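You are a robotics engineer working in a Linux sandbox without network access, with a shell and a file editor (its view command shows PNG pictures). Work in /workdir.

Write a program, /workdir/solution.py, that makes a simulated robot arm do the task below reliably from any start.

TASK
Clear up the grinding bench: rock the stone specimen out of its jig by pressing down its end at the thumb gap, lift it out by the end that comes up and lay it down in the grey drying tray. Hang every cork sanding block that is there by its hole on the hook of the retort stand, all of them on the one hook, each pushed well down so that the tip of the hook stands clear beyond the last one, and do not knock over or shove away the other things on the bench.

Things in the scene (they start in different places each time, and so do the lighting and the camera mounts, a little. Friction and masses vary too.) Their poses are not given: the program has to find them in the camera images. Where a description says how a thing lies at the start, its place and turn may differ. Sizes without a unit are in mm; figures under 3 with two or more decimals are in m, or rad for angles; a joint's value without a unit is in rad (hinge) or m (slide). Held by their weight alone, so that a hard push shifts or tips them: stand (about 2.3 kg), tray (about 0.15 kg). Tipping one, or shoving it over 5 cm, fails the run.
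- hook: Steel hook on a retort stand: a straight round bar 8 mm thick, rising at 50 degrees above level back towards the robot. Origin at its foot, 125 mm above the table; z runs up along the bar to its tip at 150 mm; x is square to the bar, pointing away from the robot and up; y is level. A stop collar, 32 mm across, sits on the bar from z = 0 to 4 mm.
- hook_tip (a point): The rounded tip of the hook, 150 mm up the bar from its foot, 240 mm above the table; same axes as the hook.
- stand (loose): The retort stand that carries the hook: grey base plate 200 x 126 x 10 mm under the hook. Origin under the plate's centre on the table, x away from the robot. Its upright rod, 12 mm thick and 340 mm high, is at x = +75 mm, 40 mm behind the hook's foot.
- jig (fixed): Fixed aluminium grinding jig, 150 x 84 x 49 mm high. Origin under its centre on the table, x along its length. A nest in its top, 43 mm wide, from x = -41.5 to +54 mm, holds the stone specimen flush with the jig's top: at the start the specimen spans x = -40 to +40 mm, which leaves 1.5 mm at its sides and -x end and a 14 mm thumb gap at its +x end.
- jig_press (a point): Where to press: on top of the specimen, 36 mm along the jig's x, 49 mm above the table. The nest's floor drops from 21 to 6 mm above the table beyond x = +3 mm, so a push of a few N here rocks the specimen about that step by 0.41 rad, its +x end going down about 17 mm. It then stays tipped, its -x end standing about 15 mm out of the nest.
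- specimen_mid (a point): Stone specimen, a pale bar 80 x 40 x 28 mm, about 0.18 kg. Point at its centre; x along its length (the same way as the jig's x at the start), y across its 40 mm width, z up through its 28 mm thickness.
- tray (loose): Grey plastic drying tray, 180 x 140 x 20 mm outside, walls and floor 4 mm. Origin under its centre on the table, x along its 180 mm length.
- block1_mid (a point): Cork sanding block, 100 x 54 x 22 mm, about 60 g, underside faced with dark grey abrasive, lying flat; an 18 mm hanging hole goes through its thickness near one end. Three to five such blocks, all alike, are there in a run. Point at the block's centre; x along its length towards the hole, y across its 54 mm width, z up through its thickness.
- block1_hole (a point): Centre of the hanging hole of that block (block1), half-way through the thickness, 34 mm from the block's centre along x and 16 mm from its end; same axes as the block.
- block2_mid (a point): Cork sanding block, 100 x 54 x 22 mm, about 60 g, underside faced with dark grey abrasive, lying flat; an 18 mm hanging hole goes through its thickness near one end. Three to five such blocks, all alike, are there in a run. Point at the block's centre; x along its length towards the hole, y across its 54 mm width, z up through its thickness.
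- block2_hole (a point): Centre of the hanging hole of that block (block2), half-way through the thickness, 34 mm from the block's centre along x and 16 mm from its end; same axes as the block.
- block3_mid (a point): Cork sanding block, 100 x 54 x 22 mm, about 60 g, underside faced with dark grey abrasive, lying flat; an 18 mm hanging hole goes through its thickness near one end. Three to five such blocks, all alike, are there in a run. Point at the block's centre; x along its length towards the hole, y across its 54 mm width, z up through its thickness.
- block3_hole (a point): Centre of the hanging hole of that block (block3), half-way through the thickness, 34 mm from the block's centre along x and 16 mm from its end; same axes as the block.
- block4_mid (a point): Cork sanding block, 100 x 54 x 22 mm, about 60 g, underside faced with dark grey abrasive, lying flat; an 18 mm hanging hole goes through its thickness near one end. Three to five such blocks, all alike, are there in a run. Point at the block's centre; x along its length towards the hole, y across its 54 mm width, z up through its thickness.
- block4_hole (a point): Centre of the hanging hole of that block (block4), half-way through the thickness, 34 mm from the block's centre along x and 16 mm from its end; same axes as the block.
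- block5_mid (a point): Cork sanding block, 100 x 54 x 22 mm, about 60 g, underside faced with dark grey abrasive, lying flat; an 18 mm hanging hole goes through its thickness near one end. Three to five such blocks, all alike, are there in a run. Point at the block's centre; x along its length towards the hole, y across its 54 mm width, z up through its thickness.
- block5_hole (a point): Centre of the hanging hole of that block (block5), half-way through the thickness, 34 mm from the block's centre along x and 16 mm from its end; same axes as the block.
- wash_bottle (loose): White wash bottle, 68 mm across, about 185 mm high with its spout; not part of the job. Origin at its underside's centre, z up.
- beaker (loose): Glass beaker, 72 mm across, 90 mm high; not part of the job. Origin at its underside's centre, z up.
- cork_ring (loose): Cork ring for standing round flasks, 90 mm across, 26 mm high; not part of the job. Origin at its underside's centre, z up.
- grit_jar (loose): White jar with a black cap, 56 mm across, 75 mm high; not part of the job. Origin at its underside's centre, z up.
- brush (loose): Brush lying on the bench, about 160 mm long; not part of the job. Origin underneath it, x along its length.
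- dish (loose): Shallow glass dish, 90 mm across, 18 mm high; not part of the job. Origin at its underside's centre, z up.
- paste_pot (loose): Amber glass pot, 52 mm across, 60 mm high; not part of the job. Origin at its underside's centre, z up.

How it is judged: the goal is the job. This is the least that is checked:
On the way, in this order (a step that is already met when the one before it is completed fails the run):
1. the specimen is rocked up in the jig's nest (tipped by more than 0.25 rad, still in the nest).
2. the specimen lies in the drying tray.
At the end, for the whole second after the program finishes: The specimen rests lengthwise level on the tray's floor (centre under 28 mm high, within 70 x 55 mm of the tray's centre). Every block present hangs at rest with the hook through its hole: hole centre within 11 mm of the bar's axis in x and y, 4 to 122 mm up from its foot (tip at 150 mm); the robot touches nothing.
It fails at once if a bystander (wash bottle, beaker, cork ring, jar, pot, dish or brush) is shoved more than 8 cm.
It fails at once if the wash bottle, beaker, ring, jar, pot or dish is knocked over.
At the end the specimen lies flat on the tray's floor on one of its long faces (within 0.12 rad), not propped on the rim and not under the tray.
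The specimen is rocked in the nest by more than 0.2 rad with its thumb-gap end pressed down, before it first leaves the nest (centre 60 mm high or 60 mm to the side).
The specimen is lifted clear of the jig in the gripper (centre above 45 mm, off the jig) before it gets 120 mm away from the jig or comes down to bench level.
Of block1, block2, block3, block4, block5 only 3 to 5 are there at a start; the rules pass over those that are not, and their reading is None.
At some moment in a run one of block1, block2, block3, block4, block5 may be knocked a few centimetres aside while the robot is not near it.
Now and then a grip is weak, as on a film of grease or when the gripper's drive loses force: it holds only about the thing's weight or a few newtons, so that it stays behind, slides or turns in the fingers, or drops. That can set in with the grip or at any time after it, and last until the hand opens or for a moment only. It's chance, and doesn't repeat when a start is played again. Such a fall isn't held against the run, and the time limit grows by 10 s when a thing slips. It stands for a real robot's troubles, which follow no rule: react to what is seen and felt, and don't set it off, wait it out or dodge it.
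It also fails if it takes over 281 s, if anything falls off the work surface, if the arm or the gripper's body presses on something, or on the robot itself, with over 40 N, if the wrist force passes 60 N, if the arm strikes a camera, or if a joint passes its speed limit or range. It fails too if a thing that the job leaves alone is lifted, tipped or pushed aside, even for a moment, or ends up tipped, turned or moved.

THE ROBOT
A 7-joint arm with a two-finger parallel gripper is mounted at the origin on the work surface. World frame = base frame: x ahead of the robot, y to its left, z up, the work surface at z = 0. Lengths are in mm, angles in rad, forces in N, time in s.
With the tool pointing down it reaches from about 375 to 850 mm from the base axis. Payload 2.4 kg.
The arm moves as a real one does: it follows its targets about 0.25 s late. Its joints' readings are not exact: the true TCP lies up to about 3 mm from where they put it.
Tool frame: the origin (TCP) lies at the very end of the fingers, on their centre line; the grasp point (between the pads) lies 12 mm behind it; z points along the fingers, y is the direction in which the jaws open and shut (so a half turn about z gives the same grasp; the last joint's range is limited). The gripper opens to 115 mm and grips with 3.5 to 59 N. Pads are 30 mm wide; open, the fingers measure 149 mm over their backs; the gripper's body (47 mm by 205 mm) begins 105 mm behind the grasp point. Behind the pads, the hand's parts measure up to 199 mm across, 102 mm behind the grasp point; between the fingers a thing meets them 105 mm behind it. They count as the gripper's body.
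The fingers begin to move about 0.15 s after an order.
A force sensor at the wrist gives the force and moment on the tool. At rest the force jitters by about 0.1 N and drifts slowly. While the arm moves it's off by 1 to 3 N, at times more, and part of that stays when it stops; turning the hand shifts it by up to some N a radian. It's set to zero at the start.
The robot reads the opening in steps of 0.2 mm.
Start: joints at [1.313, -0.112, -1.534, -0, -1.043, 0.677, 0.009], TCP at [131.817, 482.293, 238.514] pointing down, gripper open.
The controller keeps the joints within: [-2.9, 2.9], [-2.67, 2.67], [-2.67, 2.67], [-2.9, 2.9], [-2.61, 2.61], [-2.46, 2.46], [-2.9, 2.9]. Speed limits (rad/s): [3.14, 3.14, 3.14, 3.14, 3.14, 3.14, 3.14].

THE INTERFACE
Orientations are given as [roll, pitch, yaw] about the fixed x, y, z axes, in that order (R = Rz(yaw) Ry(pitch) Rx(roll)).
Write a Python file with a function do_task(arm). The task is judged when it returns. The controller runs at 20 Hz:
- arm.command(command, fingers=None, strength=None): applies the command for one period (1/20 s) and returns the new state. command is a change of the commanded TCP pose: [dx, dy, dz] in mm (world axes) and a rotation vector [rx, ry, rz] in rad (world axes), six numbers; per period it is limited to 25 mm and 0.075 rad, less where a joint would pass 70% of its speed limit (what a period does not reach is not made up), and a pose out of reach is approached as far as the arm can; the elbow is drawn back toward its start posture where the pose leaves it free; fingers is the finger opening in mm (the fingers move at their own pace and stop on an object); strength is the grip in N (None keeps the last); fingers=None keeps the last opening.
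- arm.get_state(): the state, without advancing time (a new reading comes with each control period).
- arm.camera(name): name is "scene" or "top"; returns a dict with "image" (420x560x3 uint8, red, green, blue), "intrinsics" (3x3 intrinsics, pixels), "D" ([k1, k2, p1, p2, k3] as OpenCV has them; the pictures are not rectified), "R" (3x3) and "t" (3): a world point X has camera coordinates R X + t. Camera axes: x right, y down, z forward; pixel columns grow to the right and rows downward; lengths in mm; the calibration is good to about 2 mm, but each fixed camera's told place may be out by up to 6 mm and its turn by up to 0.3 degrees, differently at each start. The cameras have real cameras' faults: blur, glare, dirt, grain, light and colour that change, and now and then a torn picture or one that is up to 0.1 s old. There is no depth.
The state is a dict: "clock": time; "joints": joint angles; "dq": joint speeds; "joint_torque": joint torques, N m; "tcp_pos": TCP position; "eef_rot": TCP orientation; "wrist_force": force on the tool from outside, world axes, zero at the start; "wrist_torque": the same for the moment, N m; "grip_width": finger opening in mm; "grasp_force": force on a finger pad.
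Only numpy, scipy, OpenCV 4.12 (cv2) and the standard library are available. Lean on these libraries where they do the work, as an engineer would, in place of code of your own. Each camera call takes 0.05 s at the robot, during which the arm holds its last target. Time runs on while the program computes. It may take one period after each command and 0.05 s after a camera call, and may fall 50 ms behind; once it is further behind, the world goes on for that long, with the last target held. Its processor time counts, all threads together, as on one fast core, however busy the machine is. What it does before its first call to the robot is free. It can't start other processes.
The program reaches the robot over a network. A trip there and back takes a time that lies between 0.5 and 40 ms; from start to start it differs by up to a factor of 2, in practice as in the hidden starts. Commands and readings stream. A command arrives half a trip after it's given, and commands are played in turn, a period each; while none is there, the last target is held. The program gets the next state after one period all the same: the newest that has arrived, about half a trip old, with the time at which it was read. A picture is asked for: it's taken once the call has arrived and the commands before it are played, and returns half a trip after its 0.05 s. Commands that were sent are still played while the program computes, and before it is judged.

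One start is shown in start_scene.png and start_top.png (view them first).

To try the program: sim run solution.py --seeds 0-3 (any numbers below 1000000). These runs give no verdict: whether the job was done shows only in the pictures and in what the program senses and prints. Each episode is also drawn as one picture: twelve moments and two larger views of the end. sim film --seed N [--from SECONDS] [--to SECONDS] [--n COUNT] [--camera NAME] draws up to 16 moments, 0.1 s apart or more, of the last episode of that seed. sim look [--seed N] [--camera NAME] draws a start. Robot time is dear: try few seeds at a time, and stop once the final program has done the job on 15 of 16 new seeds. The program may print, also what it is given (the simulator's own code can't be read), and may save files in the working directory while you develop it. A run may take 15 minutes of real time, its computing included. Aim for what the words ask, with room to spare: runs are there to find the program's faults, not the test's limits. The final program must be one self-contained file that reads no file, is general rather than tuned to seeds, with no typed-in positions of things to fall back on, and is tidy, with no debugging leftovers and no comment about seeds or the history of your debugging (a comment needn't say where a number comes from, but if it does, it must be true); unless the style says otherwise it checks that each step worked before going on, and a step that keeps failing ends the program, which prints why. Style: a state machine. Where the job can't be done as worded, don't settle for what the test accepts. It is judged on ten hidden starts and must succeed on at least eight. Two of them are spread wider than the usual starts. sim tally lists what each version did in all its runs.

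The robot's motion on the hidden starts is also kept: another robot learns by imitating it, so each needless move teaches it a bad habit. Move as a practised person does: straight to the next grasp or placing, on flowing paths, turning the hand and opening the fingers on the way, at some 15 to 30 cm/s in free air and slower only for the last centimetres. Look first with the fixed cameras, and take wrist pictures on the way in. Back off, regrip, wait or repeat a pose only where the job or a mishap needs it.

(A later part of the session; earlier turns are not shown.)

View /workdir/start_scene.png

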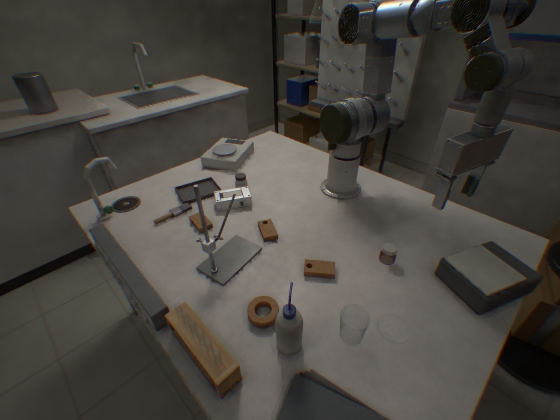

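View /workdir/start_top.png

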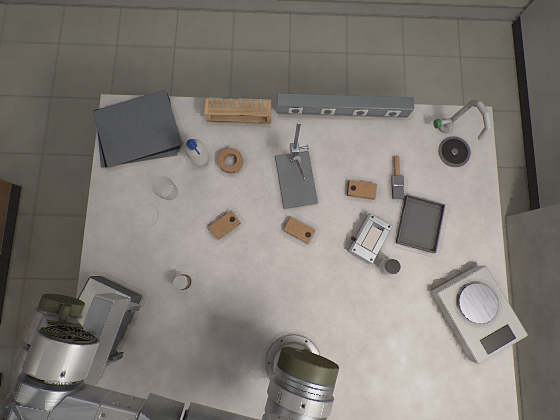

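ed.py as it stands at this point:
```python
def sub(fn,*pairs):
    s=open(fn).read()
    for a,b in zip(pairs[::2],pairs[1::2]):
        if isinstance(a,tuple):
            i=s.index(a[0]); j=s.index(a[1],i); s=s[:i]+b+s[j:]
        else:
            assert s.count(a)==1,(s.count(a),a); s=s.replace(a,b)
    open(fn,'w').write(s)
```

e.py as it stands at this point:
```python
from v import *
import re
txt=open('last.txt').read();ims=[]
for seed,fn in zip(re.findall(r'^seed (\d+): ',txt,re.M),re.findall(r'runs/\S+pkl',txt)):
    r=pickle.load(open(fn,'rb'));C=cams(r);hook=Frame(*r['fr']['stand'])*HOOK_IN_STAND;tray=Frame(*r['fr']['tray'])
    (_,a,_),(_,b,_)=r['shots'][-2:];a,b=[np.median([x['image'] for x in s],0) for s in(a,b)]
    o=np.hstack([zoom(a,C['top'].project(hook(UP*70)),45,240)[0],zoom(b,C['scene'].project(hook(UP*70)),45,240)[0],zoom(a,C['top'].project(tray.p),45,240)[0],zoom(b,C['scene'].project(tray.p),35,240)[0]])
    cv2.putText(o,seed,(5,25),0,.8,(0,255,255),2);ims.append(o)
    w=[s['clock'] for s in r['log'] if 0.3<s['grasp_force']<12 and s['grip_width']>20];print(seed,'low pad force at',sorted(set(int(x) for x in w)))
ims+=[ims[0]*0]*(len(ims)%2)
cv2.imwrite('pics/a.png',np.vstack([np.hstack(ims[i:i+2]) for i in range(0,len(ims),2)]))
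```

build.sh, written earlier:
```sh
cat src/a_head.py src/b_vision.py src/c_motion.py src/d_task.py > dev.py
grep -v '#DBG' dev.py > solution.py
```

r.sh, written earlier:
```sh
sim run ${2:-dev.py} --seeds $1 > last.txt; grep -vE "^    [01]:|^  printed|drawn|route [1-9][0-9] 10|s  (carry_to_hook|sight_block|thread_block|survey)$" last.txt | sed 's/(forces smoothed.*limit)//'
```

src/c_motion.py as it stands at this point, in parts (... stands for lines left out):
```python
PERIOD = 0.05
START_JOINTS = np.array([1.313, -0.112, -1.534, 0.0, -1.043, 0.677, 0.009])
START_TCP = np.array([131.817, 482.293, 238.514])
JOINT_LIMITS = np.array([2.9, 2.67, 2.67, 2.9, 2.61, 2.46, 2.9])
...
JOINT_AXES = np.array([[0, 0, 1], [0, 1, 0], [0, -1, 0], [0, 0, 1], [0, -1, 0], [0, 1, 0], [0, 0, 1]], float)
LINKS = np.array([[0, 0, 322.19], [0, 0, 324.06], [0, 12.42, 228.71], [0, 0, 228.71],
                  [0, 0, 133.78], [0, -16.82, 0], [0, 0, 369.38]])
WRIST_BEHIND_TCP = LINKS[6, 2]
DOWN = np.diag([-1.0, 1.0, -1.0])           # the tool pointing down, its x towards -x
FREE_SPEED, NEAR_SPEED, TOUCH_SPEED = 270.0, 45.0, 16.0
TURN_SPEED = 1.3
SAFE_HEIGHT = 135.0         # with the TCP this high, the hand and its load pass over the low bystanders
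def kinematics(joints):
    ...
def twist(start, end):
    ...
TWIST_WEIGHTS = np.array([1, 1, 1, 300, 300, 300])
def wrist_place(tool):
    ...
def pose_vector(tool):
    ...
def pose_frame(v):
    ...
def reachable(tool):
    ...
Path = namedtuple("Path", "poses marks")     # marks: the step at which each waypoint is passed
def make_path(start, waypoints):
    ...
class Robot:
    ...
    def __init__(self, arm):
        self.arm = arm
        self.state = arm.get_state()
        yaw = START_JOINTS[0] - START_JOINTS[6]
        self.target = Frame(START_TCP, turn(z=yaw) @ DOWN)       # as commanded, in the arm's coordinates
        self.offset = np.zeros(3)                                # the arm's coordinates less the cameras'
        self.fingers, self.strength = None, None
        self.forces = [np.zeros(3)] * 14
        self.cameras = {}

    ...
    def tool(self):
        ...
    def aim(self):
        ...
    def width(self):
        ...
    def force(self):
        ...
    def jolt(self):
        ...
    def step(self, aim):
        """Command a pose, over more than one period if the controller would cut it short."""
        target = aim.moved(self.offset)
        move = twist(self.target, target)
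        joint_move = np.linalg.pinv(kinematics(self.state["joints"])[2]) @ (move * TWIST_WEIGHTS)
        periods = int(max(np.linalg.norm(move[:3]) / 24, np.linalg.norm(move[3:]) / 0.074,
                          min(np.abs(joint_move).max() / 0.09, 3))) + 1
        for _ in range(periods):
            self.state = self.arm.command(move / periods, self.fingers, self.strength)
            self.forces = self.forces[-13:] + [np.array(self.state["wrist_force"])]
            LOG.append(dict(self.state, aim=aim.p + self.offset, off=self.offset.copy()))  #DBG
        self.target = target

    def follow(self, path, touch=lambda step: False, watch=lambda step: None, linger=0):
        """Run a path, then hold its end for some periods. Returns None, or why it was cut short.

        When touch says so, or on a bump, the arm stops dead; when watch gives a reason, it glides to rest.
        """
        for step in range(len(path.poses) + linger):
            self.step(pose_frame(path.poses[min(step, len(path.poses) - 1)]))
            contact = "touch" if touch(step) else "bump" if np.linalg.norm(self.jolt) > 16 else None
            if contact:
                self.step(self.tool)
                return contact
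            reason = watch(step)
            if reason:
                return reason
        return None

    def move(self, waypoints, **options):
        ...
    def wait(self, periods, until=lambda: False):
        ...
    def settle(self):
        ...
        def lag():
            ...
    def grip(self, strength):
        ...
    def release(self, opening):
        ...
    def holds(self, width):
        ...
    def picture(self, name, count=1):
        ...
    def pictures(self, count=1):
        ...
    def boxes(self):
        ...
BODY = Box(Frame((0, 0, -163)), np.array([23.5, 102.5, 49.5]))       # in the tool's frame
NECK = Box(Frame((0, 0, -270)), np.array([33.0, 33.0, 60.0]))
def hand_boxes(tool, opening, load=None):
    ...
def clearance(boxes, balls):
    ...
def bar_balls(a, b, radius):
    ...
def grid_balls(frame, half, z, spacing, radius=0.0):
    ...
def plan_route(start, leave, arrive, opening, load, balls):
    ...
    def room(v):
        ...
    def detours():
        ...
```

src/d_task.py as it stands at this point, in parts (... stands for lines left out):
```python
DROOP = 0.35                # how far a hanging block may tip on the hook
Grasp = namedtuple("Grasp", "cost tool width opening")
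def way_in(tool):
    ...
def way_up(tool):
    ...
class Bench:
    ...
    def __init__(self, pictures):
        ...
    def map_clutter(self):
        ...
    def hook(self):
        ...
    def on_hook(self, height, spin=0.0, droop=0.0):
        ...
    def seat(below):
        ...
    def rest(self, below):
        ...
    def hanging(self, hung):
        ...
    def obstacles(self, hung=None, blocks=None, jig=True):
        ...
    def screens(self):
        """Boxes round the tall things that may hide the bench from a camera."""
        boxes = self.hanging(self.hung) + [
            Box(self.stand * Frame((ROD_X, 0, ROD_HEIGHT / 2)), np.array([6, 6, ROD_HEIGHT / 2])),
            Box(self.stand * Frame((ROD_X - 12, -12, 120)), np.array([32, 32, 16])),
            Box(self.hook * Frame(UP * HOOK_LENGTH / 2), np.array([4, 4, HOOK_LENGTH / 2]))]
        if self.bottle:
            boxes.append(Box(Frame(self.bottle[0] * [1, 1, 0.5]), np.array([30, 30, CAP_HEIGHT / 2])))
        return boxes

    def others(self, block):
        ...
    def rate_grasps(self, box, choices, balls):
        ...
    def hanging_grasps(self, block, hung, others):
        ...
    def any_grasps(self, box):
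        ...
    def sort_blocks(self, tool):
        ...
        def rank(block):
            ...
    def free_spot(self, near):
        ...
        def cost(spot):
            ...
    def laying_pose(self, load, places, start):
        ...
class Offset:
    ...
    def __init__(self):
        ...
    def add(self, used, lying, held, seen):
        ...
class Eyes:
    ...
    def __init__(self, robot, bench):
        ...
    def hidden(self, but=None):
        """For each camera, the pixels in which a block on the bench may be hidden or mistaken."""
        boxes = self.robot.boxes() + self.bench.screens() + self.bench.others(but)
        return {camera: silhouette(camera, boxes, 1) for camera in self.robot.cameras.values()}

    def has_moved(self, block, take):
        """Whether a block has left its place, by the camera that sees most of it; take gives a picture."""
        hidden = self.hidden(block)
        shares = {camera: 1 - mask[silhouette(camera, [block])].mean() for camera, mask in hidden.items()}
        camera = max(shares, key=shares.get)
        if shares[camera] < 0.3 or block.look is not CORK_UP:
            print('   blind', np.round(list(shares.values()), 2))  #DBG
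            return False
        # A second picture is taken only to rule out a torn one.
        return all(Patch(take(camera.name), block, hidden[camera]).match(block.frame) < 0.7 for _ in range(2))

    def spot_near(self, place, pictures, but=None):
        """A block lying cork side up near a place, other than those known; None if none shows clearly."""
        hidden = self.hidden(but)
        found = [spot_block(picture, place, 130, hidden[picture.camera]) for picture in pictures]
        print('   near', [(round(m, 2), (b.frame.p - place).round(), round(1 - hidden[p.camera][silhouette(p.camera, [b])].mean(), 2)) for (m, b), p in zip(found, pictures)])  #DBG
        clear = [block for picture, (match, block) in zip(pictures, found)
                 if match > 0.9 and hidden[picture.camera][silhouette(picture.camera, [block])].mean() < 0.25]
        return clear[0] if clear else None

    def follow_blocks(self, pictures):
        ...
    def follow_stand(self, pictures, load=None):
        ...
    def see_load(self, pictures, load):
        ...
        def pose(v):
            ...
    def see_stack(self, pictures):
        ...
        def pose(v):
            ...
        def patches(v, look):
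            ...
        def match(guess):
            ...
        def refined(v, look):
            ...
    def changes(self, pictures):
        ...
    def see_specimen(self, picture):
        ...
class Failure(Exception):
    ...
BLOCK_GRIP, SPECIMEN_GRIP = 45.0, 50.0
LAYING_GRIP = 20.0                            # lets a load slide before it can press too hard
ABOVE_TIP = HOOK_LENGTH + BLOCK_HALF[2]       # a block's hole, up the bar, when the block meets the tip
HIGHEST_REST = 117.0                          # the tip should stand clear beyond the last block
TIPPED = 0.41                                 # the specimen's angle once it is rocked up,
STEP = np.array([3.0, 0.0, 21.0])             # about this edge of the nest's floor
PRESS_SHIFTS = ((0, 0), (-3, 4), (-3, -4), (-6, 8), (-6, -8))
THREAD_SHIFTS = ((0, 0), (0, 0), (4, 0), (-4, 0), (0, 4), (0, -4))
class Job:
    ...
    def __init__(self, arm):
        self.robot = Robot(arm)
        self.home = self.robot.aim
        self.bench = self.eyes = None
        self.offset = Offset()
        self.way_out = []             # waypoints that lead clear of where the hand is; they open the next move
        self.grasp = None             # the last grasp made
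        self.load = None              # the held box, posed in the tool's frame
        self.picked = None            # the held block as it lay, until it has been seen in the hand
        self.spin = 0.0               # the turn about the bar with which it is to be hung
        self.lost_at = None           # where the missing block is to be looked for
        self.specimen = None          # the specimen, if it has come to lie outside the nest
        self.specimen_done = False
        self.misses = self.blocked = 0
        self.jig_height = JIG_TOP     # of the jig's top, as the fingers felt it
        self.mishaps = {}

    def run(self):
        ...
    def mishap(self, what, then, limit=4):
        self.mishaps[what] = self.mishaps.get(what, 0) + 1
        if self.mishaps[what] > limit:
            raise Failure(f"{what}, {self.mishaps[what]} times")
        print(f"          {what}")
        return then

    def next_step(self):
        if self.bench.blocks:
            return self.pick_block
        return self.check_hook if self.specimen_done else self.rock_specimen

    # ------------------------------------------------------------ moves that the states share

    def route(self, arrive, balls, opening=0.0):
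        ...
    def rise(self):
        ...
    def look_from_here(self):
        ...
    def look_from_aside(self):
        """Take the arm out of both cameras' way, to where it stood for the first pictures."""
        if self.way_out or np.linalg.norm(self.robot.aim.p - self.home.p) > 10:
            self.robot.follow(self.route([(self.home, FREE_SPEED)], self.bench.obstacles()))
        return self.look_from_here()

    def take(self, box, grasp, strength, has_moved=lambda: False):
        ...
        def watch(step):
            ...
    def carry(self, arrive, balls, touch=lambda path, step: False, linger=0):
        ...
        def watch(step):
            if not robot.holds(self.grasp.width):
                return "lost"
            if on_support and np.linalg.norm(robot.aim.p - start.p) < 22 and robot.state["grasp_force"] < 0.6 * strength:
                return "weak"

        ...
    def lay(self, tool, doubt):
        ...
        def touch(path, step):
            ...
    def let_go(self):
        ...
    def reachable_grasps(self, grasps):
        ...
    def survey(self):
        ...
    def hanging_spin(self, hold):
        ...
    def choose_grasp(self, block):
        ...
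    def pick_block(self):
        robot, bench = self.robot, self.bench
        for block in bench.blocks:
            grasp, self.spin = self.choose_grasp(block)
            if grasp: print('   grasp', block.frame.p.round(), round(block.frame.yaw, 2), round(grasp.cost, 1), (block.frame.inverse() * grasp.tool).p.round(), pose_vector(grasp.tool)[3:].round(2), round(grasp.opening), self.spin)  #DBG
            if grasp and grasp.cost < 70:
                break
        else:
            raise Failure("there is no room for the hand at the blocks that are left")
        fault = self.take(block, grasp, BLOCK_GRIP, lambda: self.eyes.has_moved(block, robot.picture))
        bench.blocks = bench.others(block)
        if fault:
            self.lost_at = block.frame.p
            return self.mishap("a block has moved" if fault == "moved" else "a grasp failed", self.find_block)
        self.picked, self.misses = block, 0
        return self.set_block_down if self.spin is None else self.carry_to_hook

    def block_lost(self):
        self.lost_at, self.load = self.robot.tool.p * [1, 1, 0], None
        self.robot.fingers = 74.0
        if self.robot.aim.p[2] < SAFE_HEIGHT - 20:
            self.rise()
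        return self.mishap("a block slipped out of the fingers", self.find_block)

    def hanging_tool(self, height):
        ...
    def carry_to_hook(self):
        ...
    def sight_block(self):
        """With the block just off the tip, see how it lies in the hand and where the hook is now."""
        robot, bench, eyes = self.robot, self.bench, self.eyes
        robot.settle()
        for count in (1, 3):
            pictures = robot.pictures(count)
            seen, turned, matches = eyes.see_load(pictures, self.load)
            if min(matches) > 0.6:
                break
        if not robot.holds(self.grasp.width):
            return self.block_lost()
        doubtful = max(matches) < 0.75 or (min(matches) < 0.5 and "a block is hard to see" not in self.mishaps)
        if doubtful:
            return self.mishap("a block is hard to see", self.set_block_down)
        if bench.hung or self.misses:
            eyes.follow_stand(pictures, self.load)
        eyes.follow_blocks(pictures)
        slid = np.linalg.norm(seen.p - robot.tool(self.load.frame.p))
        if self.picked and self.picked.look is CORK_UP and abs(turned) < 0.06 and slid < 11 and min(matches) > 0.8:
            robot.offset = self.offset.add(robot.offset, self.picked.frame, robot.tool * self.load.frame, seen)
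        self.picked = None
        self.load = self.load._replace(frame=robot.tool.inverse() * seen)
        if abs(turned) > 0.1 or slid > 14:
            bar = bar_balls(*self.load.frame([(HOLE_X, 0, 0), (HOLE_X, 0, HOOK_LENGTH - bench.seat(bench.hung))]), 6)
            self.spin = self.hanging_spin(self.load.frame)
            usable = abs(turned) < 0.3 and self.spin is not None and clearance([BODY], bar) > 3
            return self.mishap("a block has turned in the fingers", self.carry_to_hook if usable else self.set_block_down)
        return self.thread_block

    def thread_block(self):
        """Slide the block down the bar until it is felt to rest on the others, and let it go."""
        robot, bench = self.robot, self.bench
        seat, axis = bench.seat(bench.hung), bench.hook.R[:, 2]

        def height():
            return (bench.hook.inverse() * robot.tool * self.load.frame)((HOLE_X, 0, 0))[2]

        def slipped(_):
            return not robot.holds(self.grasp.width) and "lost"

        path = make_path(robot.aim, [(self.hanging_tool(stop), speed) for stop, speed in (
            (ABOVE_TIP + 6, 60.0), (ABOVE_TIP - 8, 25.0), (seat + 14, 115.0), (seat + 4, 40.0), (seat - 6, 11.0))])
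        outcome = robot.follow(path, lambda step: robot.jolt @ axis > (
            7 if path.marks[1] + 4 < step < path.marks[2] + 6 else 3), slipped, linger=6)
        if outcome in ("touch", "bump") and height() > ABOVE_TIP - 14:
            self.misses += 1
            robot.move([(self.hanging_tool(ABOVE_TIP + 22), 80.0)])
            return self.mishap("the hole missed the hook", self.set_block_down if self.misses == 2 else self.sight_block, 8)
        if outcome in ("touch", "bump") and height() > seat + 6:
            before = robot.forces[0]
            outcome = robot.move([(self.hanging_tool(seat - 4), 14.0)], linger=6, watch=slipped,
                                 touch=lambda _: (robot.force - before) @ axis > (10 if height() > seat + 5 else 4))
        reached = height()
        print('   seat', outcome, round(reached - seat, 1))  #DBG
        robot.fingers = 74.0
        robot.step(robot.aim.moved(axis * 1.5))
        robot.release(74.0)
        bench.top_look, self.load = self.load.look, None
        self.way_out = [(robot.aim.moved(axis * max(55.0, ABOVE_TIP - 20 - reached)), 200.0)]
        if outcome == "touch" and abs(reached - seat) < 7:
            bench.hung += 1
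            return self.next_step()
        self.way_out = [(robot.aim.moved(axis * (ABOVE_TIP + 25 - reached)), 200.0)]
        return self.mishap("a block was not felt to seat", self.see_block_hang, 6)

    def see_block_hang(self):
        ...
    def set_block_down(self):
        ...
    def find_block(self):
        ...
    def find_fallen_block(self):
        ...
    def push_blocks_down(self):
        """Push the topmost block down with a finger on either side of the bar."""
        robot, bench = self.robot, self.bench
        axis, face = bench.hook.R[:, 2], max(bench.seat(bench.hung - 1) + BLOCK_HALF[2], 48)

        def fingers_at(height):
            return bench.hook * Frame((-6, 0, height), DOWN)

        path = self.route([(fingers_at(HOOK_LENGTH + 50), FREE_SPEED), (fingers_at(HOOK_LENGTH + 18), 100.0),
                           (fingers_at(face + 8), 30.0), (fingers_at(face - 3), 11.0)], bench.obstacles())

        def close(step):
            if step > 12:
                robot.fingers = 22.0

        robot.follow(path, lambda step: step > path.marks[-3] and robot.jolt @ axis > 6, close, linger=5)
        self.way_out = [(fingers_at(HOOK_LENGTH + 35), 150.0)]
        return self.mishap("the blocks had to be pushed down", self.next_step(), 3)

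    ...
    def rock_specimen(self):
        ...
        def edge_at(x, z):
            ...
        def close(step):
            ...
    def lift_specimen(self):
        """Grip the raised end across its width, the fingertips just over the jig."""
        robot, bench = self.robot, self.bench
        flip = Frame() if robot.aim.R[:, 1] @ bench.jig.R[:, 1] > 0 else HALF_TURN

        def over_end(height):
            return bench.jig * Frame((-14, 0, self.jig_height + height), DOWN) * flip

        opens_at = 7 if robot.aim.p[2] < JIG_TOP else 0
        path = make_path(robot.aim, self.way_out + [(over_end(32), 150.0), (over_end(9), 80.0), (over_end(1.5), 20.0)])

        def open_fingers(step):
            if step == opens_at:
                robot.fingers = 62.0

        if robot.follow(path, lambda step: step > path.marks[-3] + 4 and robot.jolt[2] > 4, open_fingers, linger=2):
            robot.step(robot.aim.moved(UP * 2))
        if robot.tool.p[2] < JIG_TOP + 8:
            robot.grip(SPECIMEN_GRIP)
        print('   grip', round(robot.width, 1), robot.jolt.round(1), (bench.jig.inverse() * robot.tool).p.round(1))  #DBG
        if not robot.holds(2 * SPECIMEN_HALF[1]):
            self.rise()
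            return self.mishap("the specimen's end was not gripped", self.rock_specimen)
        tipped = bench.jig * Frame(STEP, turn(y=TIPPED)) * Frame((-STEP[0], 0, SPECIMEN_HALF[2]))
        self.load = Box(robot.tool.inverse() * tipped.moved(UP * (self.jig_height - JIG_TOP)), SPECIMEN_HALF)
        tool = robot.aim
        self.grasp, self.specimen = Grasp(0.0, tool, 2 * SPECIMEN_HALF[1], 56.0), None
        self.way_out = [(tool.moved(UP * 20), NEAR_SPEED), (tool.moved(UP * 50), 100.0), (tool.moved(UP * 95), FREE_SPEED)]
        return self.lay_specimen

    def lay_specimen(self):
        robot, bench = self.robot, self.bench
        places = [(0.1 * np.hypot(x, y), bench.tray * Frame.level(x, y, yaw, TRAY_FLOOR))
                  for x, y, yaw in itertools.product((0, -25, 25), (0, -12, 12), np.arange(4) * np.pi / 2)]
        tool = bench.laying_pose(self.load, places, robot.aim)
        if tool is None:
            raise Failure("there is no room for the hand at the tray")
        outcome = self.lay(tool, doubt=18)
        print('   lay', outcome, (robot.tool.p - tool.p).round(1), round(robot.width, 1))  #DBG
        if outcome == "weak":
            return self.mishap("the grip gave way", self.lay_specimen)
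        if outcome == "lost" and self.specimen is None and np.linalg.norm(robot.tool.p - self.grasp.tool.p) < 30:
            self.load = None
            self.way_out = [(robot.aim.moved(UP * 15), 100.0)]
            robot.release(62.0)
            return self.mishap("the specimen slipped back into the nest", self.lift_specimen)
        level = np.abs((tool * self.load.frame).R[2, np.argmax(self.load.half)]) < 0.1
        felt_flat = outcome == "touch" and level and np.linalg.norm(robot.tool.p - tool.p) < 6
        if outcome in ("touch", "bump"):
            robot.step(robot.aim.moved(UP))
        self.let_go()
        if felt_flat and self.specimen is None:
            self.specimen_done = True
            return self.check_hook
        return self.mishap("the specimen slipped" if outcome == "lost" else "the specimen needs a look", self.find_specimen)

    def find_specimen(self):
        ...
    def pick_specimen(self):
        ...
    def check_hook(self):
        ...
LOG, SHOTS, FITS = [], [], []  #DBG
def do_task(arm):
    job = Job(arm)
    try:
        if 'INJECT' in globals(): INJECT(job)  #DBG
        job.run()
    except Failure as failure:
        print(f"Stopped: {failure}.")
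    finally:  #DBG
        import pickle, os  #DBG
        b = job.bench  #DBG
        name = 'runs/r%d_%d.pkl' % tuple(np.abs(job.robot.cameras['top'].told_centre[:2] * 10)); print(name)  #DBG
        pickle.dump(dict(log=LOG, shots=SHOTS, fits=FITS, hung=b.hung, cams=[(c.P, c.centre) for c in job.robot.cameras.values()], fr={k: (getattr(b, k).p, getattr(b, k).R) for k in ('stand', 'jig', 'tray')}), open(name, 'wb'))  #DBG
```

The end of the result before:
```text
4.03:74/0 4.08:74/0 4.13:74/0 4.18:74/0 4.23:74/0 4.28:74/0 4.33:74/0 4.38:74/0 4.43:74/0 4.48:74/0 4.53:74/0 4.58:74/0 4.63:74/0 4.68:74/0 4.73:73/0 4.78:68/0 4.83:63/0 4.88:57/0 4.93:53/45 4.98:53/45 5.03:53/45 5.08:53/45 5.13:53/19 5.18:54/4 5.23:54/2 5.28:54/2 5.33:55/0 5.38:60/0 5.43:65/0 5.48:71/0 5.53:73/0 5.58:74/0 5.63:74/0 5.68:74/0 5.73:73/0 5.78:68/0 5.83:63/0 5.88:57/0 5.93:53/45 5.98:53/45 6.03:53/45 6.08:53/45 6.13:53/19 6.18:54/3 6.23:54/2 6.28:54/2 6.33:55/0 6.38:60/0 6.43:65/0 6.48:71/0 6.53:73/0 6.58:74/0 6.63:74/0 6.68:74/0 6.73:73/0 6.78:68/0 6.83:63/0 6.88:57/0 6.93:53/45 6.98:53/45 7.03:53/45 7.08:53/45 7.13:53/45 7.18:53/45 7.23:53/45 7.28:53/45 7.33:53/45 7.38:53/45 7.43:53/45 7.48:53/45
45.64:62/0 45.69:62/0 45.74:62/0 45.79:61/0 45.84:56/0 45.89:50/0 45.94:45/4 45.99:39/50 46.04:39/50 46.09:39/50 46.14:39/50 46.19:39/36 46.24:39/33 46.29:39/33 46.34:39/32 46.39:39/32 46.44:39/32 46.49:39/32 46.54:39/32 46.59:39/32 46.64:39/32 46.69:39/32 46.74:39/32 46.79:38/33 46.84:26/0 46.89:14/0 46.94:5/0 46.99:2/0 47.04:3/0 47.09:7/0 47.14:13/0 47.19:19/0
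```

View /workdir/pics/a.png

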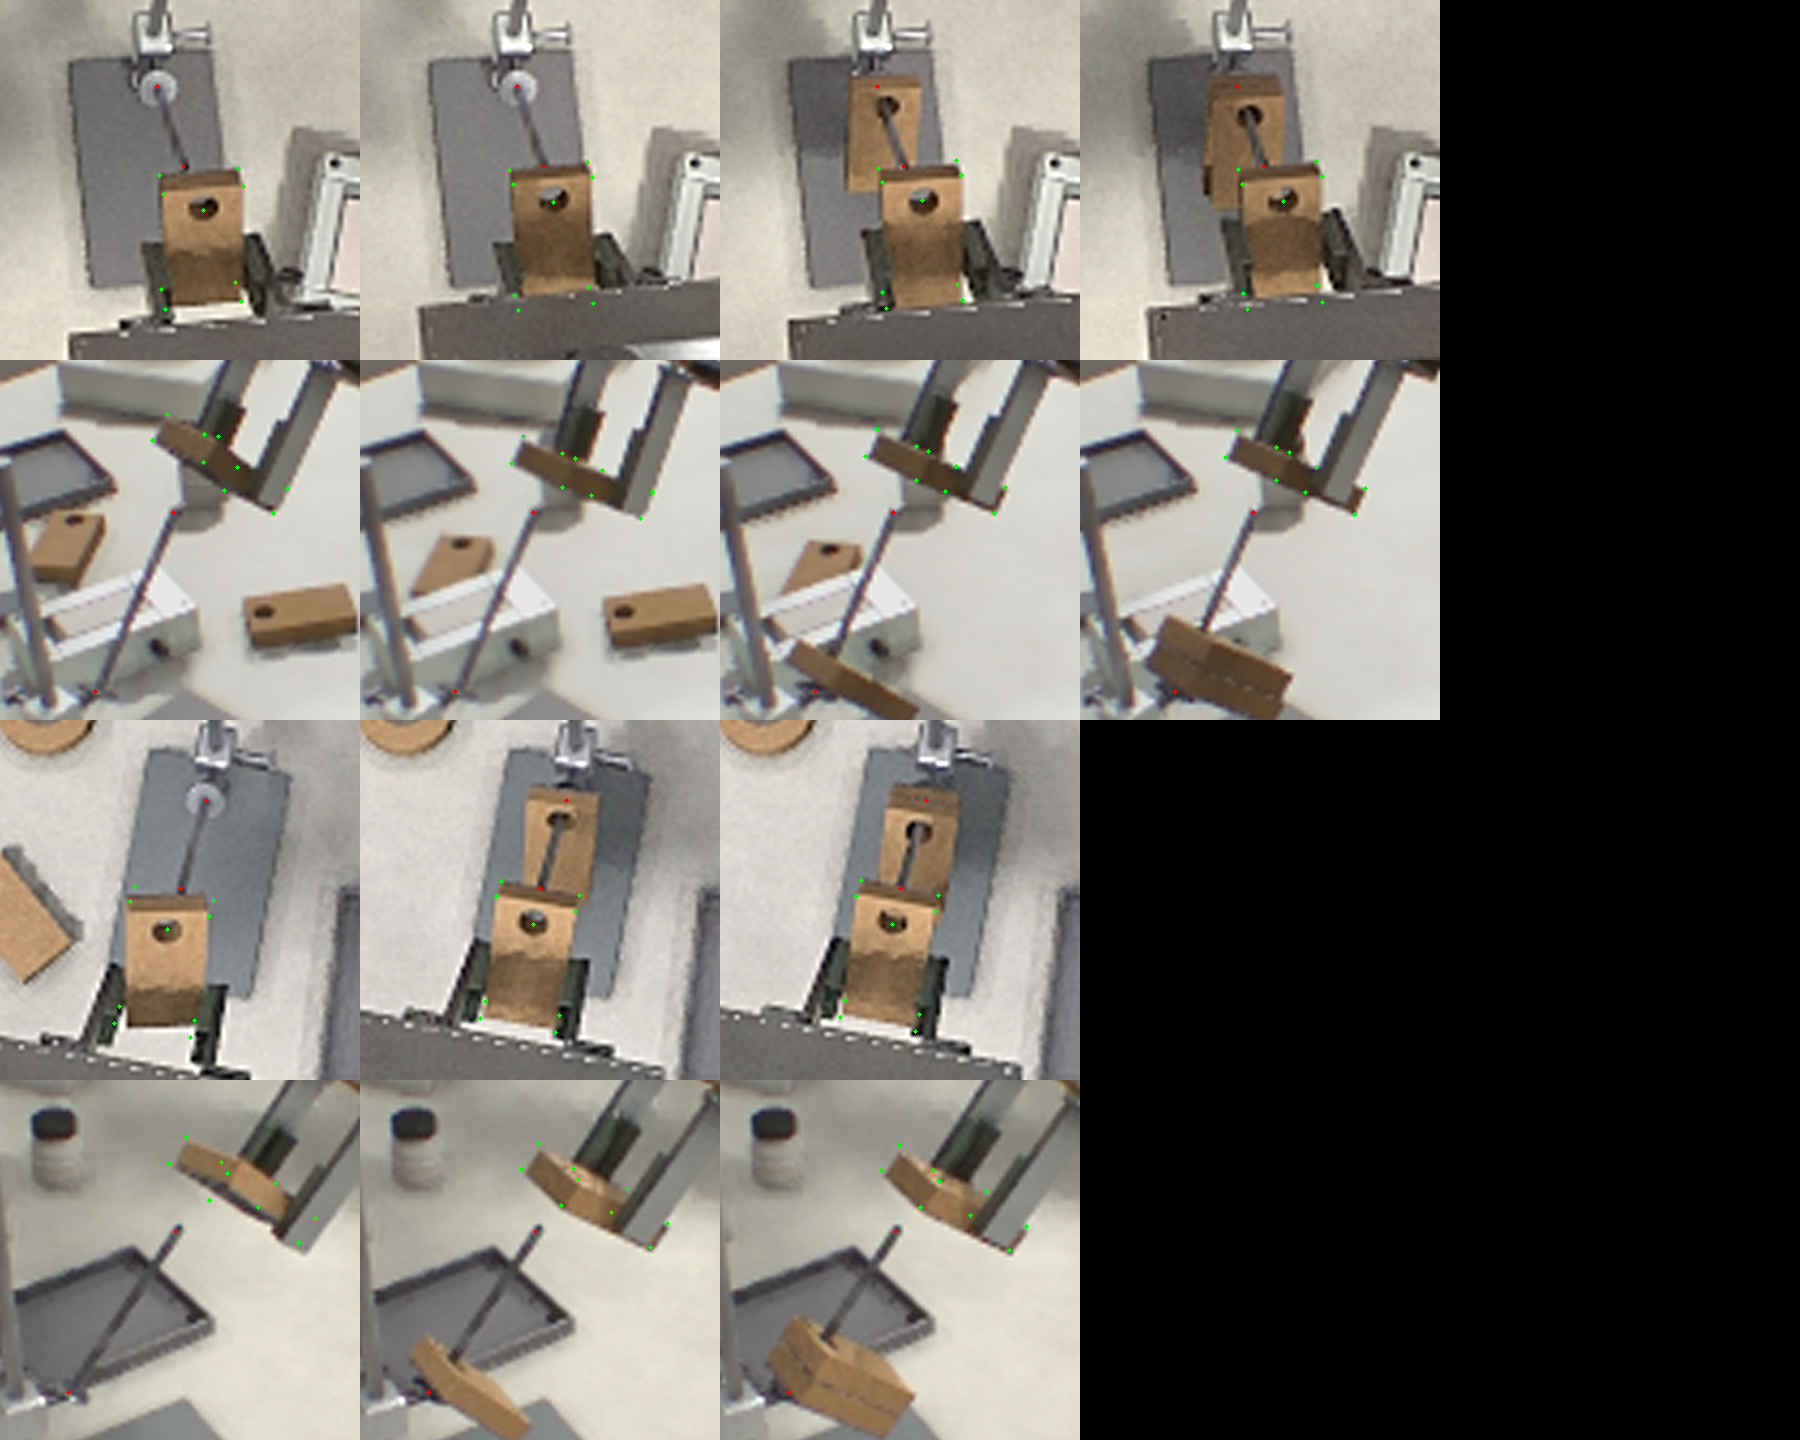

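```bash
cd /workdir; python3 - <<'E'
from ed import sub
sub('src/c_motion.py',
'''        self.forces = [np.zeros(3)] * 14
''','''        self.forces = [np.zeros(3)] * 14
        self.pressing = 0                                        # periods until a contact's force has eased
''',
'''            LOG.append(''','''            if self.pressing:
                self.pressing -= 1
                self.forces = self.forces[-1:] * 14
            LOG.append(''',
'''                self.step(self.tool)
                return contact
''','''                self.step(self.tool.moved(1.5 * self.jolt / np.linalg.norm(self.jolt)))
                self.pressing = 11
                return contact
''','the arm stops dead;','the arm stops and eases off;')
sub('src/d_task.py',
'< 0.6 * strength','< 0.8 * strength',
'''            Box(self.hook * Frame(UP * HOOK_LENGTH / 2), np.array([4, 4, HOOK_LENGTH / 2]))]''','''            Box(self.hook * Frame(UP * HOOK_LENGTH / 2), np.array([4, 4, HOOK_LENGTH / 2]))]''',
'''        boxes = self.robot.boxes() + self.bench.screens() + self.bench.others(but)
        return {camera: silhouette(camera, boxes, 1) for camera in self.robot.cameras.values()}
''','''        boxes = self.robot.boxes() + self.bench.screens() + self.bench.others(but)
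        masks = {camera: silhouette(camera, boxes, 1) for camera in self.robot.cameras.values()}
        if but is not None and but.frame.p[2] < JIG_TOP:
            jig = Box(self.bench.jig.moved(UP * JIG_HALF), JIG_HALF)
            for camera, mask in masks.items():
                if np.linalg.norm((jig.frame.p - camera.centre)[:2]) < np.linalg.norm((but.frame.p - camera.centre)[:2]):
                    mask |= silhouette(camera, [jig])
        return masks
''',
('''        # A second picture is taken only''','    def spot_near'),'''
        def in_place(picture):
            if Patch(picture, block, hidden[camera]).match(block.frame) > 0.75:
                return True
            score, best = slide_drawing(camera, picture.cork * ~hidden[camera], CORK_UP.cork, block, [0], 25)
            return score > 0.6 and np.linalg.norm(best.frame.p - block.frame.p) < 7

        return not any(in_place(take(camera.name)) for _ in range(2))       # twice, in case one is torn

''',
'''        self.mishaps = {}
''','''        self.poor_view = False        # a held block has been hard to see once already
        self.mishaps = {}             # how often each has come up since the last step forward
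''',
'''    def next_step(self):
''','''    def next_step(self):
        self.mishaps.clear()
''',
'''        doubtful = max(matches) < 0.75 or (min(matches) < 0.5 and "a block is hard to see" not in self.mishaps)
        if doubtful:
''','''        if max(matches) < 0.7 or (min(matches) < 0.5 and not self.poor_view):
            self.poor_view = True
''',
'slid < 11 and min(matches) > 0.8','slid < 12 and min(matches) > 0.6','abs(turned) < 0.06','abs(turned) < 0.07',
'''        if self.robot.aim.p[2] < SAFE_HEIGHT - 20:
            self.rise()
        return self.mishap("a block slipped out of the fingers", self.find_block)''','''        fell = self.robot.tool.p[2] > 45
        if self.robot.aim.p[2] < SAFE_HEIGHT - 20:
            self.rise()
        return self.mishap("a block slipped out of the fingers", self.find_fallen_block if fell else self.find_block)''',
'''            self.lost_at = block.frame.p
            return self.mishap("a block has moved" if fault == "moved" else "a grasp failed", self.find_block)''','''            self.lost_at = block.frame.p
            if fault == "moved":
                return self.mishap("a block has moved", self.find_block)
            return self.mishap("a grasp failed", self.find_fallen_block)''',
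'''        if self.way_out or np.linalg.norm(self.robot.aim.p - self.home.p) > 10:
            self.robot.follow(self.route([(self.home, FREE_SPEED)], self.bench.obstacles()))
''','''        while np.linalg.norm(self.robot.aim.p - self.home.p) > 10:
            if self.robot.follow(self.route([(self.home, FREE_SPEED)], self.bench.obstacles())):
                self.mishap("the hand bumped into something", None)
                self.rise()
''',
'''        robot.fingers = 74.0
        robot.step(robot.aim.moved(axis * 1.5))
''','',
'''        if outcome in ("touch", "bump"):
            robot.step(robot.aim.moved(UP))
''','',
'''        if robot.follow(path, lambda step: step > path.marks[-3] + 4 and robot.jolt[2] > 4, open_fingers, linger=2):
            robot.step(robot.aim.moved(UP * 2))
        if robot.tool.p[2] < JIG_TOP + 8:
            robot.grip(SPECIMEN_GRIP)
''','''        robot.follow(path, lambda step: step > path.marks[-3] + 4 and robot.jolt[2] > 4, open_fingers, linger=2)
        if robot.tool.p[2] < JIG_TOP + 8:
            robot.grip(SPECIMEN_GRIP)
            across = bench.jig.R[:, 1]
            if abs(robot.jolt @ across) > 4:                 # give way to the nest, which holds the specimen sideways
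                robot.step(robot.aim.moved(across * (across @ (robot.tool.p - robot.aim.p))))
''',
'''            before = robot.forces[0]
            outcome = robot.move([(self.hanging_tool(seat - 4), 14.0)], linger=6, watch=slipped,
                                 touch=lambda _: (robot.force - before) @ axis > (10 if height() > seat + 5 else 4))''','''            outcome = robot.move([(self.hanging_tool(seat - 4), 14.0)], linger=6, watch=slipped, touch=lambda step:
                                 step > 8 and (robot.force - unloaded) @ axis > (10 if height() > seat + 5 else 4))''',
'''        seat, axis = bench.seat(bench.hung), bench.hook.R[:, 2]

        def height''','''        seat, axis, unloaded = bench.seat(bench.hung), bench.hook.R[:, 2], robot.force

        def height''',
'''        return self.mishap("the blocks had to be pushed down", self.next_step(), 3)''','''        return self.mishap("the blocks had to be pushed down", self.check_hook if self.specimen_done else self.next_step(), 3)''',
"shots=SHOTS, fits=FITS","shots=[s if i<2 or i>len(SHOTS)-24 else (s[0],[],s[2]) for i,s in enumerate(SHOTS)], fits=FITS")
E
sed -i 's/self.mishap("the grip gave way", self.\([a-z_]*\))/self.mishap("the grip gave way", self.\1, 8)/' src/d_task.py
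echo '[["carry_to_hook",1,1.0,1.8],["carry_to_hook",4,1.5,2.4],["lay_specimen",1,0.9,1.8]]' > plan.json
sh build.sh; sh r.sh 7,12,13,15 inj.py | grep -vE " (est|stand) "; python3 e.py >/dev/null
```

View /workdir/pics/a.png

```text
seed 7: ran (118.52 s, 5.93 s of it while the program computed)
  peaks : {'wrist_N': 21.7, 'joint_speed': 0.54}
       0.0 s  pick_block
       grasp [540. 183.  11.] -2.72 0.0 [-10.   0.  -6.] [ 0.   -0.    0.42] 74 0.0
       INJECT ('carry_to_hook', 1) 1.5 [537. 165. 188.]
              a block slipped out of the fingers
       7.2 s  find_fallen_block
       fallen 0.9 [491. 146.  11.] [ 0. -0.  1.] True
      10.1 s  pick_block
       grasp [491. 146.  11.] -1.79 3.0 [-30.   0.  -6.] [-0.    0.   -1.79] 73 0.0
       load [-3.68 -0.59 -0.82 -0.  ] [0.95 0.97]
       seat touch 3.7
      21.8 s  pick_block
       grasp [291. 314.  11.] -0.33 0.0 [-10.   0.  -6.] [ 0.   -0.   -0.33] 70 0.0
       load [-2.38 -0.38  0.12  0.01] [0.98 0.95]
       seat touch 1.3
      32.0 s  pick_block
       grasp [527. 339.  11.] 0.33 0.0 [-10.   0.  -6.] [ 0.   -0.    0.33] 74 0.0
              a block has moved
      33.9 s  find_block
       near [(np.float64(0.56), array([ 143., -106.,    0.]), np.float64(0.78)), (np.float64(0.66), array([-48., -24.,   0.]), np.float64(0.94))]
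      34.5 s  find_fallen_block
       fallen 0.77 [477. 314.  11.] [-0.  0.  1.] True
       stack [40.35, -0.0, 0.17, -2.66] [0.89 0.59] 63.0
      37.4 s  pick_block
       grasp [477. 314.  11.] 0.33 0.0 [-10.  -0.  -6.] [0.   0.   0.33] 74 0.0
       INJECT ('carry_to_hook', 4) 2.1 [516.  68. 246.]
       load [ 1.405e+01 -9.060e+00  5.600e-01 -1.000e-02] [0.81 0.  ]
       load [21.77 -9.99 -5.08 -0.19] [0.69 0.  ]
              a block slipped out of the fingers
      44.8 s  find_fallen_block
       near [(np.float64(0.99), array([-10.,   1.,   0.]), np.float64(1.0)), (np.float64(0.97), array([-10.,   2.,   0.]), np.float64(1.0))]
       fallen 0.88 [593.  54.  22.] [-0. -0.  1.] True
      48.6 s  pick_block
       grasp [593.  54.  22.] -0.43 15.1 [-30.   0.  -5.] [-0.04 -0.09 -0.43] 62 0.0
       route -20 -20 2
              the grip gave way
       route -20 -20 2
              the hand bumped into something
      57.9 s  set_block_down
       route -21 -21 0
              a block has been laid down for a new grasp
      61.2 s  find_block
       near [(0.0, array([119., -24.,  11.]), np.float64(0.75)), (np.float64(0.96), array([ 0.,  3., 11.]), np.float64(1.0))]
      62.6 s  pick_block
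       grasp [496. 242.  11.] -0.8 0.0 [-10.  -0.  -6.] [ 0.  -0.  -0.8] 74 0.0
       load [-2.34 -0.68  0.57  0.02] [0.97 0.94]
       seat touch 1.9
      70.7 s  pick_block
       grasp [427.  70.  11.] 2.39 0.0 [-10.   0.  -6.] [ 0.   -0.    2.39] 74 0.0
       load [-2.29  0.38  1.98  0.03] [0.98 0.95]
       seat touch 1.2
      81.5 s  pick_block
       grasp [ 595. -148.   11.] 0.84 0.0 [-10.   0.  -6.] [ 0.   -0.    0.84] 74 0.0
       blind [0.   0.13]
       load [-1.97  0.52  1.71  0.04] [0.98 0.95]
       seat touch 2.6
      90.4 s  rock_specimen
       press 0.42 touch [[41.1, -0.4, 33.7], [13.7, -0.4, 46.0]] -1.2
      94.7 s  lift_specimen
       grip 39.2 [-0.   0.2  1.3] [-13.6  -0.5  49.4]
      96.9 s  lay_specimen
       INJECT ('lay_specimen', 1) 1.8 [ 478. -316.  146.]
       lay lost [ 34.9 -30.1 114.9] 35.9
              the specimen slipped
      99.7 s  find_specimen
       specimen 0.56 [ 407.5 -227.5   20. ] [40. 14. 20.]
     103.5 s  pick_specimen
       grasp 0.6 28.0 [ 0.  0. -6.] [ 0.   -0.   -0.24]
     108.8 s  lay_specimen
       lay touch [ 0.6 -0.6 -0.5] 27.9
              the specimen needs a look
     111.7 s  find_specimen
       specimen 0.57 [ 372.5 -210.    20. ] [40. 14. 20.]
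     115.9 s  check_hook
       stack [104.66, 0.01, 0.11, -3.95] [0.94 0.93] 107.0
    Done: 5 blocks hang on the hook, the last 105 mm up; the specimen is in the tray.
    runs/r2852_548.pkl
seed 12: ran (97.55 s, 3.05 s of it while the program computed)
  peaks : {'wrist_N': 25.47, 'joint_speed': 0.56}
       0.0 s  pick_block
       grasp [618. 267.  11.] -0.14 0.0 [-10.   0.  -6.] [ 0.   -0.   -0.14] 74 0.0
              the grip gave way
       load [-1.47  0.85 -0.42 -0.02] [0.94 0.92]
       seat touch 0.5
      12.1 s  pick_block
       grasp [421. 323.  11.] 1.44 0.0 [-10.   0.  -6.] [ 0.   -0.    1.44] 74 0.0
       load [-1.8   0.19 -1.57 -0.01] [0.92 0.93]
       seat touch 0.1
      22.4 s  pick_block
       grasp [ 624. -213.   11.] -1.57 0.0 [-10.   0.  -6.] [ 0.   -0.   -1.57] 74 0.0
       INJECT ('carry_to_hook', 4) 2.0 [555.  21. 224.]
              a block slipped out of the fingers
      29.0 s  find_fallen_block
       fallen 0.86 [527. 128.  11.] [0. 0. 1.] True
      31.9 s  pick_block
       grasp [527. 128.  11.] -0.17 0.2 [-10.  -0.  -6.] [-0.   -0.   -0.17] 70 0.0
       load [-5.16  0.29  2.29 -0.15] [0.96 0.88]
              a block has turned in the fingers
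      39.2 s  set_block_down
              a block has been laid down for a new grasp
      42.9 s  find_block
       near [(0.0, array([133., 129.,  11.]), np.float64(0.0)), (np.float64(0.93), array([ 2.,  1., 11.]), np.float64(0.61))]
      44.1 s  find_fallen_block
       fallen 0.91 [427. 195.  11.] [0. 0. 1.] True
      47.2 s  pick_block
       grasp [427. 195.  11.] -0.25 0.0 [-10.   0.  -6.] [ 0.   -0.   -0.25] 74 0.0
       load [-2.   -0.41 -2.64 -0.02] [0.96 0.93]
       seat touch 0.6
      57.1 s  rock_specimen
       press 0.42 touch [[39.3, -1.5, 36.2], [11.9, -1.5, 48.5]] 0.5
      61.6 s  lift_specimen
       grip 38.8 [-0.2 -1.4  0.7] [-14.4  -0.7  50.6]
      64.1 s  lay_specimen
       INJECT ('lay_specimen', 1) 1.4 [ 560. -319.  133.]
       lay lost [ 81.5 -90.8 121.4] 35.5
              the specimen slipped
      66.4 s  find_specimen
       specimen 0.49 [ 512.5 -245.    14. ] [40. 20. 14.]
      70.2 s  pick_specimen
       grasp 63.6 40.0 [ 0.  0. -6.] [ 0.   -0.   -0.24]
              a grasp failed
      75.4 s  find_specimen
       specimen 0.49 [ 512.5 -245.    14. ] [40. 20. 14.]
      79.9 s  pick_specimen
       grasp 75.7 40.0 [16.  0.  1.] [-0.19 -0.78 -0.24]
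      85.7 s  lay_specimen
       lay touch [ 0.  -1.1  1.8] 39.8
              the specimen needs a look
      91.0 s  find_specimen
       specimen 0.6 [ 427.5 -140.    14. ] [40. 20. 14.]
      95.0 s  check_hook
       stack [61.3, 0.0, 0.15, -3.69] [0.91 0.93] 63.0
    Done: 3 blocks hang on the hook, the last 61 mm up; the specimen is in the tray.
    runs/r3080_709.pkl
seed 13: ran (93.57 s, 2.7 s of it while the program computed)
  peaks : {'wrist_N': 10.14, 'joint_speed': 0.67}
       0.0 s  pick_block
       grasp [448. 214.  11.] 1.47 7.7 [-2.  0. -6.] [ 0.   -0.    1.47] 74 0.0
       INJECT ('carry_to_hook', 1) 1.2 [436. 226. 163.]
              a block slipped out of the fingers
       6.7 s  find_fallen_block
       fallen 0.87 [423. 237.  11.] [-0.  0.  1.] True
       9.1 s  pick_block
       grasp [423. 237.  11.] 1.41 0.0 [-10.   0.  -6.] [-0.    0.    1.41] 74 0.0
       load [-3.01  1.25  0.84  0.01] [0.87 0.96]
       seat touch 2.2
      19.9 s  pick_block
       grasp [419. 347.  11.] 0.35 0.0 [-10.  -0.  -6.] [ 0.   -0.    0.35] 74 0.0
              the grip gave way
       INJECT ('carry_to_hook', 4) 1.6 [462. 222. 224.]
       load [  2.07 -31.54 -38.91  -0.13] [0.66 0.  ]
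       load [-1.000e-02 -3.257e+01 -2.537e+01 -1.500e-01] [0.65 0.  ]
              a block slipped out of the fingers
      26.9 s  find_fallen_block
       fallen 0.89 [525. 148.  21.] [ 0. -0.  1.] True
      30.2 s  pick_block
       grasp [525. 148.  21.] 0.24 10.3 [-20.  -0.   1.] [-0.   -0.    0.24] 66 0.0
       route 11 9 1
       load [-0.01  0.4   1.08  0.01] [0.89 0.95]
              the hole missed the hook
       load [-0.39  0.02  1.15  0.  ] [0.89 0.95]
       seat touch 2.1
      43.1 s  pick_block
       grasp [452.  38.  11.] 0.23 0.0 [-10.  -0.  -6.] [ 0.   -0.    0.23] 74 0.0
       load [-1.81 -0.03  0.69  0.01] [0.87 0.96]
       seat touch 2.0
      52.2 s  pick_block
       grasp [ 677. -106.   11.] 1.85 0.0 [-10.   0.  -6.] [ 0.   -0.    1.85] 74 0.0
       load [ 1.21 -0.69  1.76 -0.  ] [0.88 0.96]
       seat touch 3.6
      63.6 s  rock_specimen
       press 0.42 touch [[40.6, -1.6, 33.7], [13.3, -1.7, 46.0]] -1.5
      68.3 s  lift_specimen
       grip 39.3 [-0.7  0.5  5.7] [-14.6   0.5  48.2]
      70.8 s  lay_specimen
       INJECT ('lay_specimen', 1) 1.1 [ 578. -339.   87.]
       lay lost [  99.2 -180.6  121.7] 30.4
              the specimen slipped
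      73.0 s  find_specimen
       specimen 0.34 [ 602.5 -350.    14. ] [40. 20. 14.]
      77.2 s  rock_specimen
       press 0.42 touch [[39.7, -1.5, 35.9], [12.4, -1.5, 48.2]] 0.3
      83.7 s  lift_specimen
       grip 39.2 [-0.5  0.2  1.7] [-15.3   0.5  49.3]
      86.2 s  lay_specimen
       lay touch [ 1.4 -0.6  3.2] 39.7
      90.1 s  check_hook
       stack [83.42, 0.02, 0.1, -2.03] [0.89 0.95] 85.0
    Done: 4 blocks hang on the hook, the last 83 mm up; the specimen is in the tray.
    runs/r3227_614.pkl
seed 15: ran (105.73 s, 3.48 s of it while the program computed)
  peaks : {'wrist_N': 10.75, 'joint_speed': 0.66}
       0.0 s  pick_block
       grasp [441. -20.  11.] -1.01 0.0 [-10.   0.  -6.] [ 0.   -0.   -1.01] 71 0.0
       INJECT ('carry_to_hook', 1) 1.1 [445.  -3. 148.]
              a block slipped out of the fingers
       7.1 s  find_fallen_block
       fallen 0.87 [432. -31.  11.] [-0. -0.  1.] False
      10.1 s  pick_block
       grasp [432. -31.  11.] -0.81 0.0 [-10.   0.  -6.] [-0.    0.   -0.81] 74 0.0
       blind [0. 1.]
       load [-1.9   0.78  5.48  0.07] [0.94 0.94]
       seat touch 0.8
      21.2 s  pick_block
       grasp [377. 253.  11.] 1.24 0.0 [-10.  -0.  -6.] [ 0.   -0.    1.24] 74 0.0
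       load [-2.87 -0.83  1.49  0.  ] [0.92 0.94]
       seat touch 1.1
      31.3 s  pick_block
       grasp [490. 465.  11.] -0.96 0.0 [-10.   0.  -6.] [ 0.   -0.   -0.96] 74 0.0
       INJECT ('carry_to_hook', 4) 2.3 [480. 148. 240.]
       load [ -2.62 -10.69  13.72  -0.35] [0.8 0. ]
       load [ -5.24 -10.13  29.83  -0.36] [0.75 0.  ]
              a block slipped out of the fingers
      38.6 s  find_fallen_block
       near [(np.float64(0.99), array([ 62., -36.,   0.]), np.float64(1.0)), (np.float64(0.98), array([ 62., -36.,   0.]), np.float64(1.0))]
       fallen 0.83 [503.  59.  11.] [ 0. -0.  1.] True
      42.1 s  pick_block
       grasp [503.  59.  11.] -0.05 4.2 [-38.   0.  -6.] [-0.   -0.   -0.05] 74 0.0
       route 5 6 2
       load [ 0.03  0.3   0.79 -0.2 ] [0.97 0.97]
              a block has turned in the fingers
       load [-1.62  0.38  1.98  0.02] [0.98 0.96]
       seat touch 0.5
      55.0 s  pick_block
       grasp [557. 190.  11.] -2.45 0.0 [-10.  -0.  -6.] [ 0.   -0.   -2.45] 74 0.0
       load [ 0.6  -0.3   1.41  0.  ] [0.96 0.96]
       seat touch 2.3
      65.5 s  pick_block
       grasp [ 629. -337.   11.] 2.2 0.0 [-10.  -0.  -6.] [ 0.  -0.   2.2] 74 0.0
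       load [-2.13  0.02  0.5   0.02] [0.96 0.95]
       seat touch 2.8
      78.2 s  rock_specimen
       press 0.42 touch [[37.5, -3.1, 37.0], [10.2, -3.1, 49.4]] 0.5
      82.0 s  lift_specimen
       grip 38.8 [-0.1  0.2  0.7] [-14.   -1.2  51.1]
      84.2 s  lay_specimen
       lay lost [102.2 183.5  71.5] 28.1
       INJECT ('lay_specimen', 1) 1.3 [ 511. -207.  117.]
              the specimen slipped
      86.3 s  find_specimen
       specimen 0.37 [ 547.5 -195.    14. ] [40. 20. 14.]
      90.6 s  rock_specimen
       press 0.42 touch [[37.7, -2.9, 37.0], [10.4, -2.9, 49.4]] 0.5
      96.3 s  lift_specimen
       grip 38.8 [-0.3  0.1  0.4] [-14.   -1.2  51.1]
      98.5 s  lay_specimen
       lay touch [ 1.2 -1.6  2.5] 39.5
     102.3 s  check_hook
       stack [104.58, 0.01, 0.1, -2.96] [0.95 0.95] 107.0
    Done: 5 blocks hang on the hook, the last 105 mm up; the specimen is in the tray.
    runs/r2959_682.pkl
4 run
```

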